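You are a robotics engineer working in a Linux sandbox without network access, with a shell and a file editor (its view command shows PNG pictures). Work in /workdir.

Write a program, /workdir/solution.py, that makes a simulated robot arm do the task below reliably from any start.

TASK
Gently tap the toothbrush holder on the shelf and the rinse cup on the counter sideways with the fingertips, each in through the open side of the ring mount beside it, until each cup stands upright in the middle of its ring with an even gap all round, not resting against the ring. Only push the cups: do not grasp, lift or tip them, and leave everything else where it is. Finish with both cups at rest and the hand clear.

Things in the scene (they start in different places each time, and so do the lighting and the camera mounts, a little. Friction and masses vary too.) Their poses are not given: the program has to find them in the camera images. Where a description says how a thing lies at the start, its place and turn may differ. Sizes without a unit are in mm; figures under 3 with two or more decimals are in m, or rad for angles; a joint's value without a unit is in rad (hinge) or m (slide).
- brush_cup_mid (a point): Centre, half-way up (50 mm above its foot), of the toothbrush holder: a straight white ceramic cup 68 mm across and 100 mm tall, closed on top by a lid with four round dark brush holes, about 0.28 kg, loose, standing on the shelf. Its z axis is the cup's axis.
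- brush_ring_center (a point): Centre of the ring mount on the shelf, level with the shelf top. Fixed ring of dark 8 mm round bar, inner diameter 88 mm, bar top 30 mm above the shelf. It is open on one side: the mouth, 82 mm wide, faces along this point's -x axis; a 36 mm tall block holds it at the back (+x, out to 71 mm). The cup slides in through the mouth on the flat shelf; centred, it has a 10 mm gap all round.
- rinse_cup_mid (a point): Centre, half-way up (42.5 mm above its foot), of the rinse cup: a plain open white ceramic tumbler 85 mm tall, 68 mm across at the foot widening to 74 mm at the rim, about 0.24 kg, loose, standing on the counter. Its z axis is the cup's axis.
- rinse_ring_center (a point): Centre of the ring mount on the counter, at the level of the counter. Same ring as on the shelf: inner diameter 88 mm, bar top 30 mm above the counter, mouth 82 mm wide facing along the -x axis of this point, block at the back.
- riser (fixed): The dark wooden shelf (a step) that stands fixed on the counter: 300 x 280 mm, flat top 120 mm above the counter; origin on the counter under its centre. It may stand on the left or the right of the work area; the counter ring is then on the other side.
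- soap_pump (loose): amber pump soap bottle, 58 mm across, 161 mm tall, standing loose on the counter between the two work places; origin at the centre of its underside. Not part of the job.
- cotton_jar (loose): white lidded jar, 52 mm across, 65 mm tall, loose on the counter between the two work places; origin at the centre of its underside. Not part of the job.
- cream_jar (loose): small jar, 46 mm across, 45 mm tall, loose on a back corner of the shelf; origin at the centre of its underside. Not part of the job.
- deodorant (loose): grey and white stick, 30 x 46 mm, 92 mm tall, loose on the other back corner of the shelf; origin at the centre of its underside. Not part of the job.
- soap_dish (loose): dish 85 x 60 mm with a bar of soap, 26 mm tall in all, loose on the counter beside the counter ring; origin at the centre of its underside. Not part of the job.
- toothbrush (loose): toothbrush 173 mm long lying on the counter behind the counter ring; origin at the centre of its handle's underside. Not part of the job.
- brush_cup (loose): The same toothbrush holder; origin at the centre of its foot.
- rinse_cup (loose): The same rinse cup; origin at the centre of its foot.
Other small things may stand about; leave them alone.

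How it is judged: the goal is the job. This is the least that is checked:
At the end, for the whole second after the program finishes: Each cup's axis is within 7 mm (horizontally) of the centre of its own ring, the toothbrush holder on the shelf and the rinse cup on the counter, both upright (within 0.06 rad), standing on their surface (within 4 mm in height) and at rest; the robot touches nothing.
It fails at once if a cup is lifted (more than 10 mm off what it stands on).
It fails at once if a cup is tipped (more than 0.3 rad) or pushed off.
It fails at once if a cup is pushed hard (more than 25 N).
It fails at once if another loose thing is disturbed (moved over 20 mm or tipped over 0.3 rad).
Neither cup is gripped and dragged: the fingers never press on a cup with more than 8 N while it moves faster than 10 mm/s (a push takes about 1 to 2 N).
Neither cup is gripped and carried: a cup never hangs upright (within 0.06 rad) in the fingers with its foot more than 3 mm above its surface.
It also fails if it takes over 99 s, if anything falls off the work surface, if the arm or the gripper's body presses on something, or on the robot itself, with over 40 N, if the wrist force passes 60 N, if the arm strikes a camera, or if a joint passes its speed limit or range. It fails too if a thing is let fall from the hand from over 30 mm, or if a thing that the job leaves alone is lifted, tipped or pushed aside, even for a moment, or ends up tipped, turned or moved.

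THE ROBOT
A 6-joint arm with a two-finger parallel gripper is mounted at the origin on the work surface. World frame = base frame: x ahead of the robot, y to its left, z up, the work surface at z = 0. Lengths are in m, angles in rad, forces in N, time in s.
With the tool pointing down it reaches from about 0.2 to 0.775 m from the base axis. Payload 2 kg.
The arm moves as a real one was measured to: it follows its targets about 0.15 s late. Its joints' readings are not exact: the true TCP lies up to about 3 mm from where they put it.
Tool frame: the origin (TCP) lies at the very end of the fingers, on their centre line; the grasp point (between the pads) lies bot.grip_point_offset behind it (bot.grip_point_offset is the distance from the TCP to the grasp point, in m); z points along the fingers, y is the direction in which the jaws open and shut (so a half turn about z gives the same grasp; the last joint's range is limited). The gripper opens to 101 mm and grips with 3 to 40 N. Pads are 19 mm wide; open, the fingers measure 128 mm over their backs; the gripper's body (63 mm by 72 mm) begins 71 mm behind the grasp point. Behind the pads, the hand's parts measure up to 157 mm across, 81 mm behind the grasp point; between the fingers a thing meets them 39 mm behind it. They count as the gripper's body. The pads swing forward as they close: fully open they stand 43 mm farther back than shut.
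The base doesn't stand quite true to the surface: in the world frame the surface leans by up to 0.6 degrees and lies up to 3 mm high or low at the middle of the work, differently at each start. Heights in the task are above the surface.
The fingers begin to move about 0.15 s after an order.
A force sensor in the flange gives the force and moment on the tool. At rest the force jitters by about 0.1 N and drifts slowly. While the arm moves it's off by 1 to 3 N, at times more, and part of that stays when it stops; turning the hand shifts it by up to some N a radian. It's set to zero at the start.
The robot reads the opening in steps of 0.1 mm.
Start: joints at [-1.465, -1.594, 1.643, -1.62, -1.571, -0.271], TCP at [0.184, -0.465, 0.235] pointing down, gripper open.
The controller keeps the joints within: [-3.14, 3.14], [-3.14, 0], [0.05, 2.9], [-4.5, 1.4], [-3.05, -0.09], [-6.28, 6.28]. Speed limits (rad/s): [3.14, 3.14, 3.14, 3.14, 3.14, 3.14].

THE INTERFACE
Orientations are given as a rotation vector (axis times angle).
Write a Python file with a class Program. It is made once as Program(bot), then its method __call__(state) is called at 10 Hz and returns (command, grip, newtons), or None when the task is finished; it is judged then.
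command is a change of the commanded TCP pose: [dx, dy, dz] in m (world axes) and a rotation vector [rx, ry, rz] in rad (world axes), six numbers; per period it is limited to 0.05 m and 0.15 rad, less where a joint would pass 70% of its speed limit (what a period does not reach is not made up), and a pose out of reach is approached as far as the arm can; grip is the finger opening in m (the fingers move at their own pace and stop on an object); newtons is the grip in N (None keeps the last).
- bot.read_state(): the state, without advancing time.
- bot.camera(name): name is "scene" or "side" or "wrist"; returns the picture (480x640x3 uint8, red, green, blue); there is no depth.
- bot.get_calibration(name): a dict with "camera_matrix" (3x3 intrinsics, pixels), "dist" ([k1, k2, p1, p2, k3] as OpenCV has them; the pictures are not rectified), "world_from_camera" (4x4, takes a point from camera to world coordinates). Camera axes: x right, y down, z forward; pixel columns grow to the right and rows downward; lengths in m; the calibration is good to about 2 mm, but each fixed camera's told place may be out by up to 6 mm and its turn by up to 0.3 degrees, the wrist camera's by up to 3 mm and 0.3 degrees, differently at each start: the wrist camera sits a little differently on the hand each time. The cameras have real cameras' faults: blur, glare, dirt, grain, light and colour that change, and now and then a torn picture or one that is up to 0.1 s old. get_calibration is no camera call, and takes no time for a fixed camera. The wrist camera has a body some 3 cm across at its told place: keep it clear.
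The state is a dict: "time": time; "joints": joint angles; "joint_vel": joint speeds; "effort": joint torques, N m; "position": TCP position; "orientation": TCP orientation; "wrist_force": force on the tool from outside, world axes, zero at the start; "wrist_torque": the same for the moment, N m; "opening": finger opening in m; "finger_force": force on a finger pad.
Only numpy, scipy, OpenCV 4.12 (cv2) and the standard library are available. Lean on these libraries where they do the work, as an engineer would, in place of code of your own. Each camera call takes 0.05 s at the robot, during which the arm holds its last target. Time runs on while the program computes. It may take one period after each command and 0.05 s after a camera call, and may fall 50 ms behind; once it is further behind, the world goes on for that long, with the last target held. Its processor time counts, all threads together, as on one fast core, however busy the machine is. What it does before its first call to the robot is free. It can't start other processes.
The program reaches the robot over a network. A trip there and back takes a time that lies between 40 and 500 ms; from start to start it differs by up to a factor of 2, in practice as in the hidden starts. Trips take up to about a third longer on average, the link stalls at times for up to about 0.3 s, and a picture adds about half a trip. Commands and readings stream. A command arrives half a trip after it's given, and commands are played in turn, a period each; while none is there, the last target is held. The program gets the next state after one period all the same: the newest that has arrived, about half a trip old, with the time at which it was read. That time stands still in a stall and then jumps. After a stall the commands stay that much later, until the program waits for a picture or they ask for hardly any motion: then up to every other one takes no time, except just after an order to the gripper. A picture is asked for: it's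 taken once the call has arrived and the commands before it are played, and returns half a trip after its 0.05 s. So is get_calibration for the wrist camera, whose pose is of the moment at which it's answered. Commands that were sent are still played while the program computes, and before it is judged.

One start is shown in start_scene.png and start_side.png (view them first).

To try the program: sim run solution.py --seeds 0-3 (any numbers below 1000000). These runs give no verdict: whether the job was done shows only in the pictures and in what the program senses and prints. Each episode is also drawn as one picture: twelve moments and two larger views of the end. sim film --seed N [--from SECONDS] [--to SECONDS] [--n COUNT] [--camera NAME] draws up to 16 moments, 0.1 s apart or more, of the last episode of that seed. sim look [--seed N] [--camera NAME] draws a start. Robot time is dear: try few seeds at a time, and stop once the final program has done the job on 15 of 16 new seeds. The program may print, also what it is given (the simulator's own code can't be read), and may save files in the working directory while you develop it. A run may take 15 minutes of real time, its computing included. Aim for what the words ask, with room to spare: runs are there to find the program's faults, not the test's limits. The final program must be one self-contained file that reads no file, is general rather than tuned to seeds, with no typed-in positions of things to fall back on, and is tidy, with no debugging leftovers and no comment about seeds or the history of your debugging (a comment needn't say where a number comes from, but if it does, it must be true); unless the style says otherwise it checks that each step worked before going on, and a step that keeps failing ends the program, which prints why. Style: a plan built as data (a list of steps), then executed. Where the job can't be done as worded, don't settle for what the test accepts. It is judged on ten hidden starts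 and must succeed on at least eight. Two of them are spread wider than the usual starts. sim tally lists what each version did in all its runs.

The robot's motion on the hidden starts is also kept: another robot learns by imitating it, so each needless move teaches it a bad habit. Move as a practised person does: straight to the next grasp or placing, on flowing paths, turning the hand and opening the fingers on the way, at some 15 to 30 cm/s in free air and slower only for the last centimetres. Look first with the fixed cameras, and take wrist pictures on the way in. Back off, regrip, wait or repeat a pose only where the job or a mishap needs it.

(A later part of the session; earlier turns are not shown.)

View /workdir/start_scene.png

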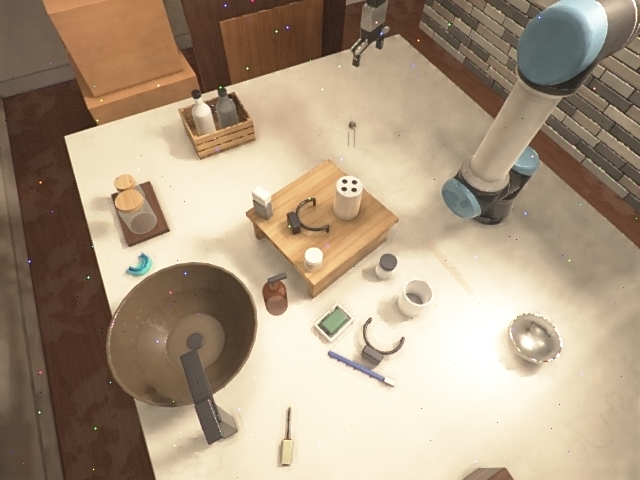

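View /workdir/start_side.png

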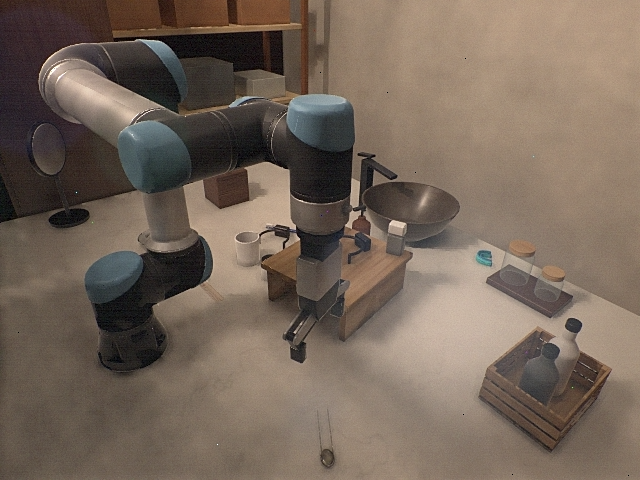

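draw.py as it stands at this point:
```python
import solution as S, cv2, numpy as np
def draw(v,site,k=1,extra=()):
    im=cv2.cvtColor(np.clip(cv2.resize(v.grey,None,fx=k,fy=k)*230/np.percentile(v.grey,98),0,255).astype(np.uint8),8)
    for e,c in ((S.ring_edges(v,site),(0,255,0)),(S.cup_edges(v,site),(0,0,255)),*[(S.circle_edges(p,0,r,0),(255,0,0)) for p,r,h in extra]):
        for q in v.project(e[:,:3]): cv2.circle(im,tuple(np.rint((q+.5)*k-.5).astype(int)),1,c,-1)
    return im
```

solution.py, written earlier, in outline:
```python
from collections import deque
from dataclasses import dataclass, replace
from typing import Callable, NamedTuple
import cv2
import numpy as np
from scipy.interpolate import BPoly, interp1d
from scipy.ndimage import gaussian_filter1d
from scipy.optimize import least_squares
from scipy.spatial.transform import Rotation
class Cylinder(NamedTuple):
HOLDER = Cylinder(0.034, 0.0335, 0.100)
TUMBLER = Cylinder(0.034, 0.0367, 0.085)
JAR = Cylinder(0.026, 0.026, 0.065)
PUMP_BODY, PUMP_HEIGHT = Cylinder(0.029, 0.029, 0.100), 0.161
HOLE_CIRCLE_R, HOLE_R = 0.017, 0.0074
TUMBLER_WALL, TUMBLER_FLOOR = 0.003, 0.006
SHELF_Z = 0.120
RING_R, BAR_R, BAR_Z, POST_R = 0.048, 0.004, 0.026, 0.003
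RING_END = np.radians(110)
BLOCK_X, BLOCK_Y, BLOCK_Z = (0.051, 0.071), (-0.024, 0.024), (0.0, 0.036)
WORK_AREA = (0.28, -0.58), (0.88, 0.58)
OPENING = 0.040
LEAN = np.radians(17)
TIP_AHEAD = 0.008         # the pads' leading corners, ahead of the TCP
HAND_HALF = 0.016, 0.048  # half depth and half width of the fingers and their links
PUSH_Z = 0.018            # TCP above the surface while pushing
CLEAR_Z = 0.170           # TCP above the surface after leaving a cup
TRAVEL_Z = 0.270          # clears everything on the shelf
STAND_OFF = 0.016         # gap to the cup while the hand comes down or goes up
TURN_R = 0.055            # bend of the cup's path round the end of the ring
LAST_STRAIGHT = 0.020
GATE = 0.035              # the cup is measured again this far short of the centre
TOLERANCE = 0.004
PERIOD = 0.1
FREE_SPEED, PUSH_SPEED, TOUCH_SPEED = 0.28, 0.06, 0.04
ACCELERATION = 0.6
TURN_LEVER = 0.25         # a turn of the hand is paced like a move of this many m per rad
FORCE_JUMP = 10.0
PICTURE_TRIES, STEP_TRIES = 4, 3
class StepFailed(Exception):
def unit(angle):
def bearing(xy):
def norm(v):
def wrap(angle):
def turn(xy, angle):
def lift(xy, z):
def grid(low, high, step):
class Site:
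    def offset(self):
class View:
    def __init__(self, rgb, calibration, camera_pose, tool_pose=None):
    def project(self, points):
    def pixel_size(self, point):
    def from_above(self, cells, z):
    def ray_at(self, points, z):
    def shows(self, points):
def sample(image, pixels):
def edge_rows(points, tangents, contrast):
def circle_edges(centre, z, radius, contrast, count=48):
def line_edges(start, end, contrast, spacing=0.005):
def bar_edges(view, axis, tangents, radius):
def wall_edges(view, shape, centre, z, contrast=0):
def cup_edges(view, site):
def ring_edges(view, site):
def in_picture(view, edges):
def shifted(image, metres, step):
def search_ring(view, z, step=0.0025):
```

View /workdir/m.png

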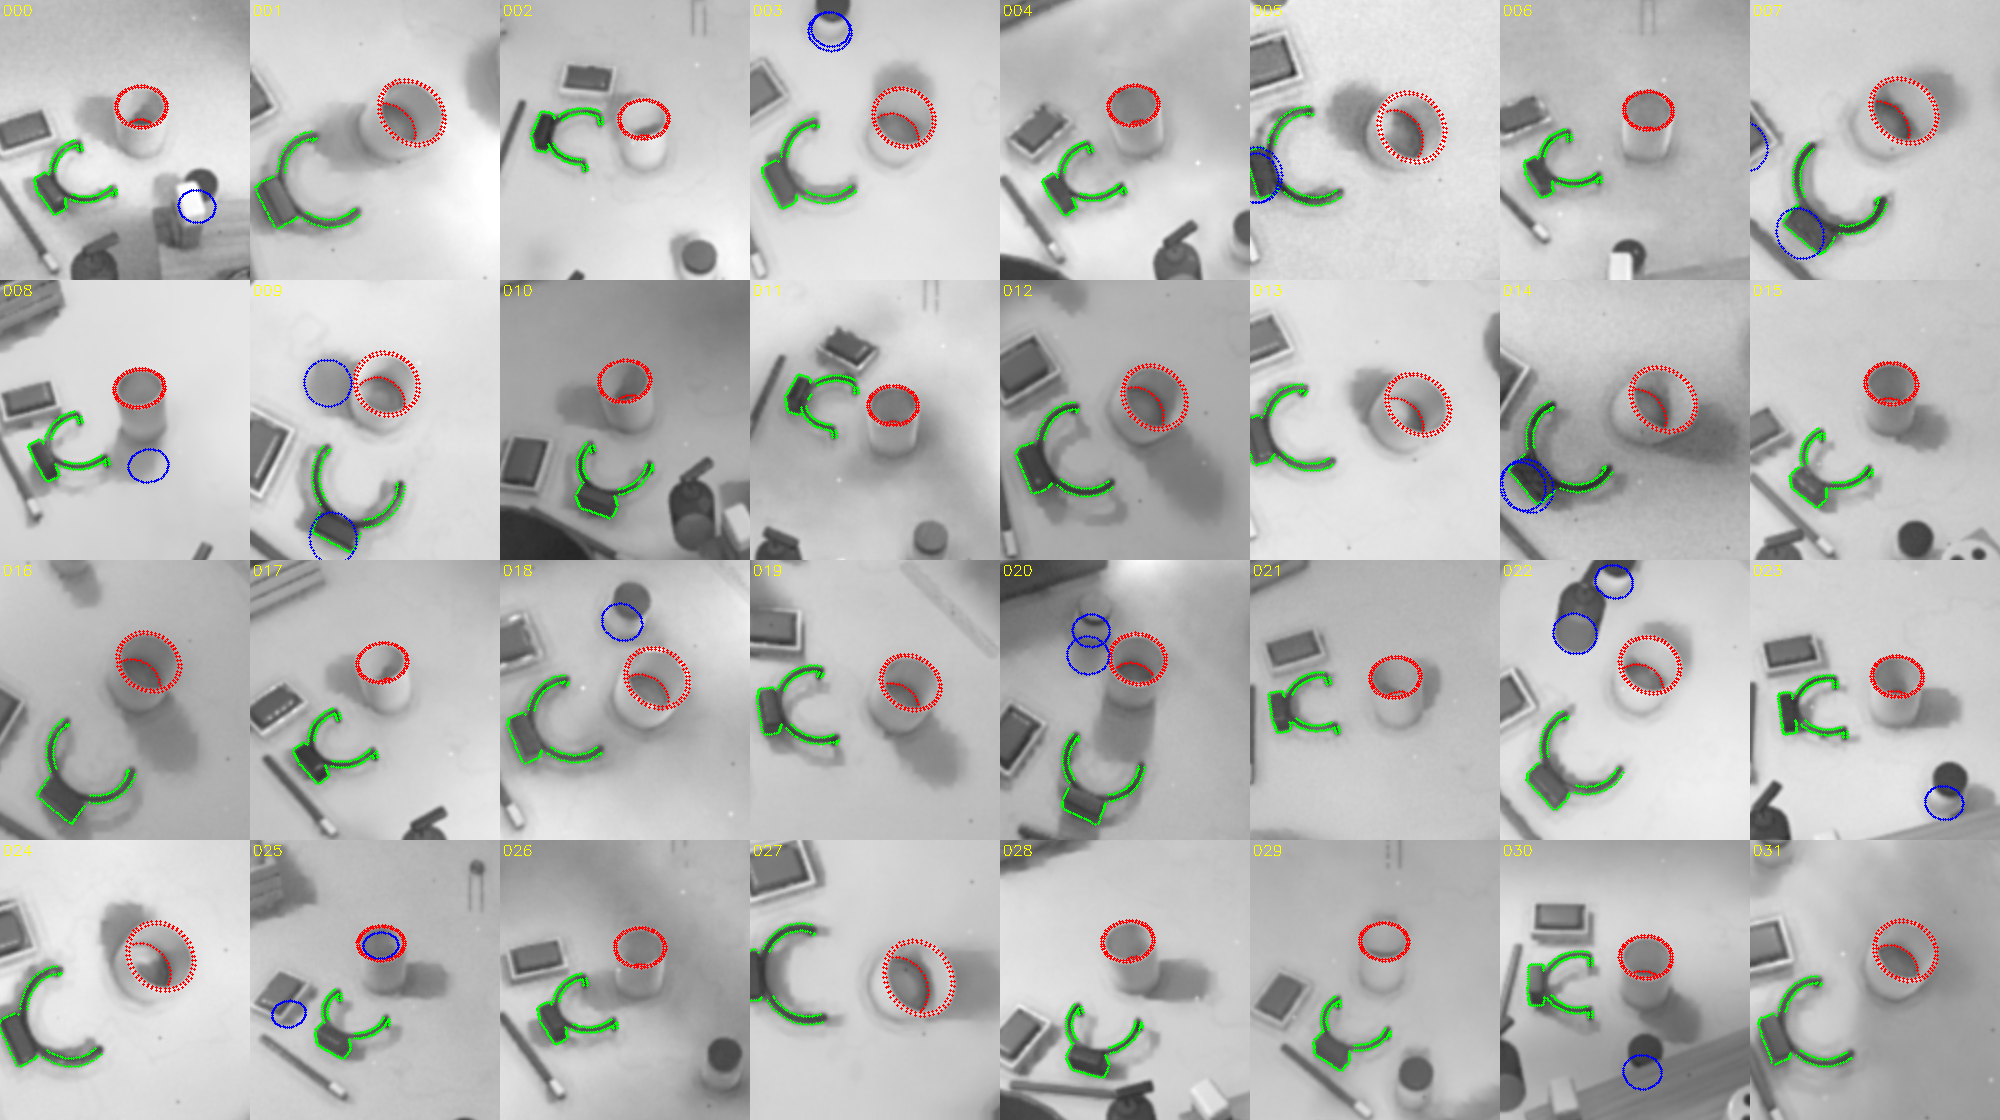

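```bash
cd /workdir; cat > t4.py <<'E'
import solution as S, pickle,glob,time,sys
from solution import *
from draw import *
T=[];M=[]
for f in sorted(glob.glob('data/s_*')):
    d=pickle.load(open(f,'rb')); im,c=d['scene']; v=S.View(im,c,c['world_from_camera'])
    A=S.find_site(v,S.HOLDER,.12);B=S.find_site(v,S.TUMBLER,0)
    ce=cup_edges(v,B); w=wall_edges(v,TUMBLER,B.cup,0); o=circle_edges(B.cup,.085,.037,0); i0=circle_edges(B.cup,.085,.032,1); o1=circle_edges(B.cup,.085,.0385,-1);w1=wall_edges(v,Cylinder(.035,.038,.085),B.cup,0)
    al=lambda s:(B.cup+s-B.ring)@unit(B.yaw)<-.045
    r=[]
    for e in ([ce,w],[o,w],[i0,o1,ce[96:],w],[i0,o,ce[96:],w,w],[i0,o1,ce[96:],w1,w1]):
        e=np.vstack(e); r.append(slide(v,e,.007)[1]-slide(v,e,.14,lambda s:al(s)&(norm(s)>.012))[1])
    M.append(r)
    al=lambda s:(norm(s)>.09)&(norm(A.ring+s-A.cup)>.07)&(s@unit(A.yaw)>-.06)
    vb=View(np.repeat(im[...,2:],3,2),c,c['world_from_camera'])
    N=[];sc=[]
    for sh in (Cylinder(.023,.023,.045),Cylinder(.019,.019,.092)):
        s,q=slide(vb,np.vstack([circle_edges(A.ring,.12+sh.height,sh.top_r,-1,30),wall_edges(v,sh,A.ring,.12)]),.2,al); N.append((A.ring+s,sh.top_r,sh.height)); sc.append((round(float(q),2),*np.rint(1e3*turn(s,-A.yaw)).astype(int).tolist()))
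    p=push_poses(A,[])
    print(f[7:10],np.round(r,2),sc,np.rint(1e3*A.offset),round(clearance(np.vstack([moved(p[0],-STAND_OFF),p]),N),3),np.rint(np.degrees(p[[0,-1],3]-A.yaw)))
    T.append(cv2.putText(cv2.getRectSubPix(draw(vb,A,1.3,N),(250,280),tuple(np.rint(1.3*v.project(S.lift(A.ring,.15)))+.5)),f[7:10],(2,15),0,.5,(0,255,255)))
print(np.min(M,0),np.mean(M,0))
cv2.imwrite('m.png',np.vstack([np.hstack(T[i:i+8]) for i in range(0,32,8)]))
E
OPENBLAS_NUM_THREADS=1 python3 t4.py
```

View /workdir/m.png

```text
000 [0.33 0.25 0.49 0.36 0.49] [(0.61, 87, 71), (0.56, 98, 80)] [-117.   -4.] 0.122 [2. 2.]
001 [0.25 0.03 0.31 0.2  0.15] [(0.5, 84, 105), (0.54, 95, 122)] [-54. -97.] 0.145 [125.  19.]
002 [0.19 0.21 0.37 0.19 0.29] [(0.5, 73, 106), (0.62, 78, 107)] [-103.   22.] 0.107 [-17. -11.]
003 [0.39 0.15 0.44 0.25 0.38] [(0.47, 95, 109), (0.38, 90, 139)] [-106.   23.] 0.128 [-17. -11.]
004 [0.06 0.12 0.18 0.15 0.16] [(0.71, 80, 92), (0.71, 84, 96)] [-106.  -92.] 0.137 [59. 19.]
005 [0.58 0.23 0.65 0.43 0.52] [(0.48, 62, 104), (0.49, 74, 125)] [-73.  13.] 0.096 [-16. -10.]
006 [0.06 0.14 0.1  0.23 0.15] [(0.55, 45, 138), (0.51, 46, 148)] [-138.   41.] 0.099 [-21. -13.]
007 [0.39 0.08 0.47 0.15 0.35] [(0.51, 62, 124), (0.37, 56, 155)] [-85. -60.] 0.134 [62. 18.]
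008 [0.15 0.13 0.32 0.26 0.25] [(0.36, 53, 122), (0.5, 63, 123)] [-129.   48.] 0.094 [-27. -15.]
009 [0.51 0.16 0.58 0.34 0.43] [(0.47, 44, 130), (0.4, 29, 162)] [-88.  50.] 0.084 [-49. -18.]
010 [0.34 0.22 0.55 0.33 0.47] [(0.59, 104, 47), (0.59, 116, 49)] [-156.  -17.] 0.14 [7. 5.]
011 [0.09 0.06 0.18 0.18 0.15] [(0.41, 86, 95), (0.55, 89, 106)] [-134.  -29.] 0.135 [15. 10.]
012 [0.43 0.11 0.5  0.35 0.45] [(0.52, 41, 141), (0.47, 46, 169)] [-104.   14.] 0.103 [-10.  -7.]
013 [0.4  0.22 0.48 0.34 0.41] [(0.51, 36, 134), (0.54, 42, 161)] [-83. -11.] 0.111 [11.  8.]
014 [0.45 0.24 0.58 0.39 0.43] [(0.44, 94, 83), (0.32, 92, 122)] [-75. -12.] 0.138 [14.  9.]
015 [0.07 0.17 0.22 0.28 0.18] [(0.54, 77, 85), (0.68, 82, 87)] [-113.  -84.] 0.131 [52. 18.]
016 [0.3  0.11 0.35 0.26 0.3 ] [(0.46, 43, 127), (0.45, 45, 161)] [-90.  45.] 0.085 [-43. -18.]
017 [0.22 0.18 0.42 0.24 0.35] [(0.52, 58, 133), (0.62, 61, 134)] [-83. -41.] 0.136 [45. 18.]
018 [0.37 0.11 0.45 0.32 0.38] [(0.67, 119, 79), (0.45, 131, 105)] [-93.   4.] 0.151 [-3. -2.]
019 [0.36 0.16 0.48 0.3  0.37] [(0.44, 64, 89), (0.46, 65, 123)] [-82.  15.] 0.092 [-16. -10.]
020 [0.46 0.07 0.61 0.22 0.4 ] [(0.56, 71, 106), (0.53, 67, 139)] [-100.  -39.] 0.129 [31. 16.]
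021 [0.22 0.2  0.38 0.31 0.34] [(0.43, 89, 107), (0.41, 100, 96)] [-118.   78.] 0.115 [-46. -18.]
022 [0.46 0.09 0.55 0.23 0.41] [(0.49, 79, 91), (0.49, 97, 110)] [-111.  -95.] 0.134 [57. 18.]
023 [0.09 0.21 0.22 0.27 0.18] [(0.53, 49, 128), (0.63, 50, 132)] [-86.  49.] 0.087 [-51. -18.]
024 [0.41 0.25 0.44 0.4  0.37] [(0.42, 97, 68), (0.39, 100, 109)] [-78. -12.] 0.139 [13.  9.]
025 [0.23 0.14 0.38 0.22 0.33] [(0.44, 72, 100), (0.72, 77, 102)] [-115.   37.] 0.101 [-24. -14.]
026 [0.3  0.12 0.54 0.29 0.46] [(0.31, 40, -126), (0.27, 48, -123)] [-92.  59.] 0.118 [-53. -18.]
027 [0.53 0.1  0.61 0.31 0.47] [(0.41, 98, 77), (0.34, 92, 114)] [-126.   21.] 0.124 [-12.  -9.]
028 [0.25 0.12 0.44 0.27 0.34] [(0.55, 94, 83), (0.56, 102, 90)] [-92.  30.] 0.116 [-27. -15.]
029 [ 0.23 -0.05  0.37  0.15  0.32] [(0.36, 115, 54), (0.49, 128, 52)] [-74.   2.] 0.146 [-2. -2.]
030 [0.22 0.18 0.39 0.32 0.28] [(0.44, 107, 78), (0.59, 116, 81)] [-91.  38.] 0.126 [-36. -17.]
031 [0.42 0.11 0.52 0.34 0.43] [(0.57, 101, 83), (0.47, 79, -116)] [-128.   46.] 0.123 [-26. -15.]
[ 0.05691389 -0.05193235  0.09699492  0.14778305  0.14521985] [0.30489129 0.14397981 0.42404961 0.27791    0.34318222]
```

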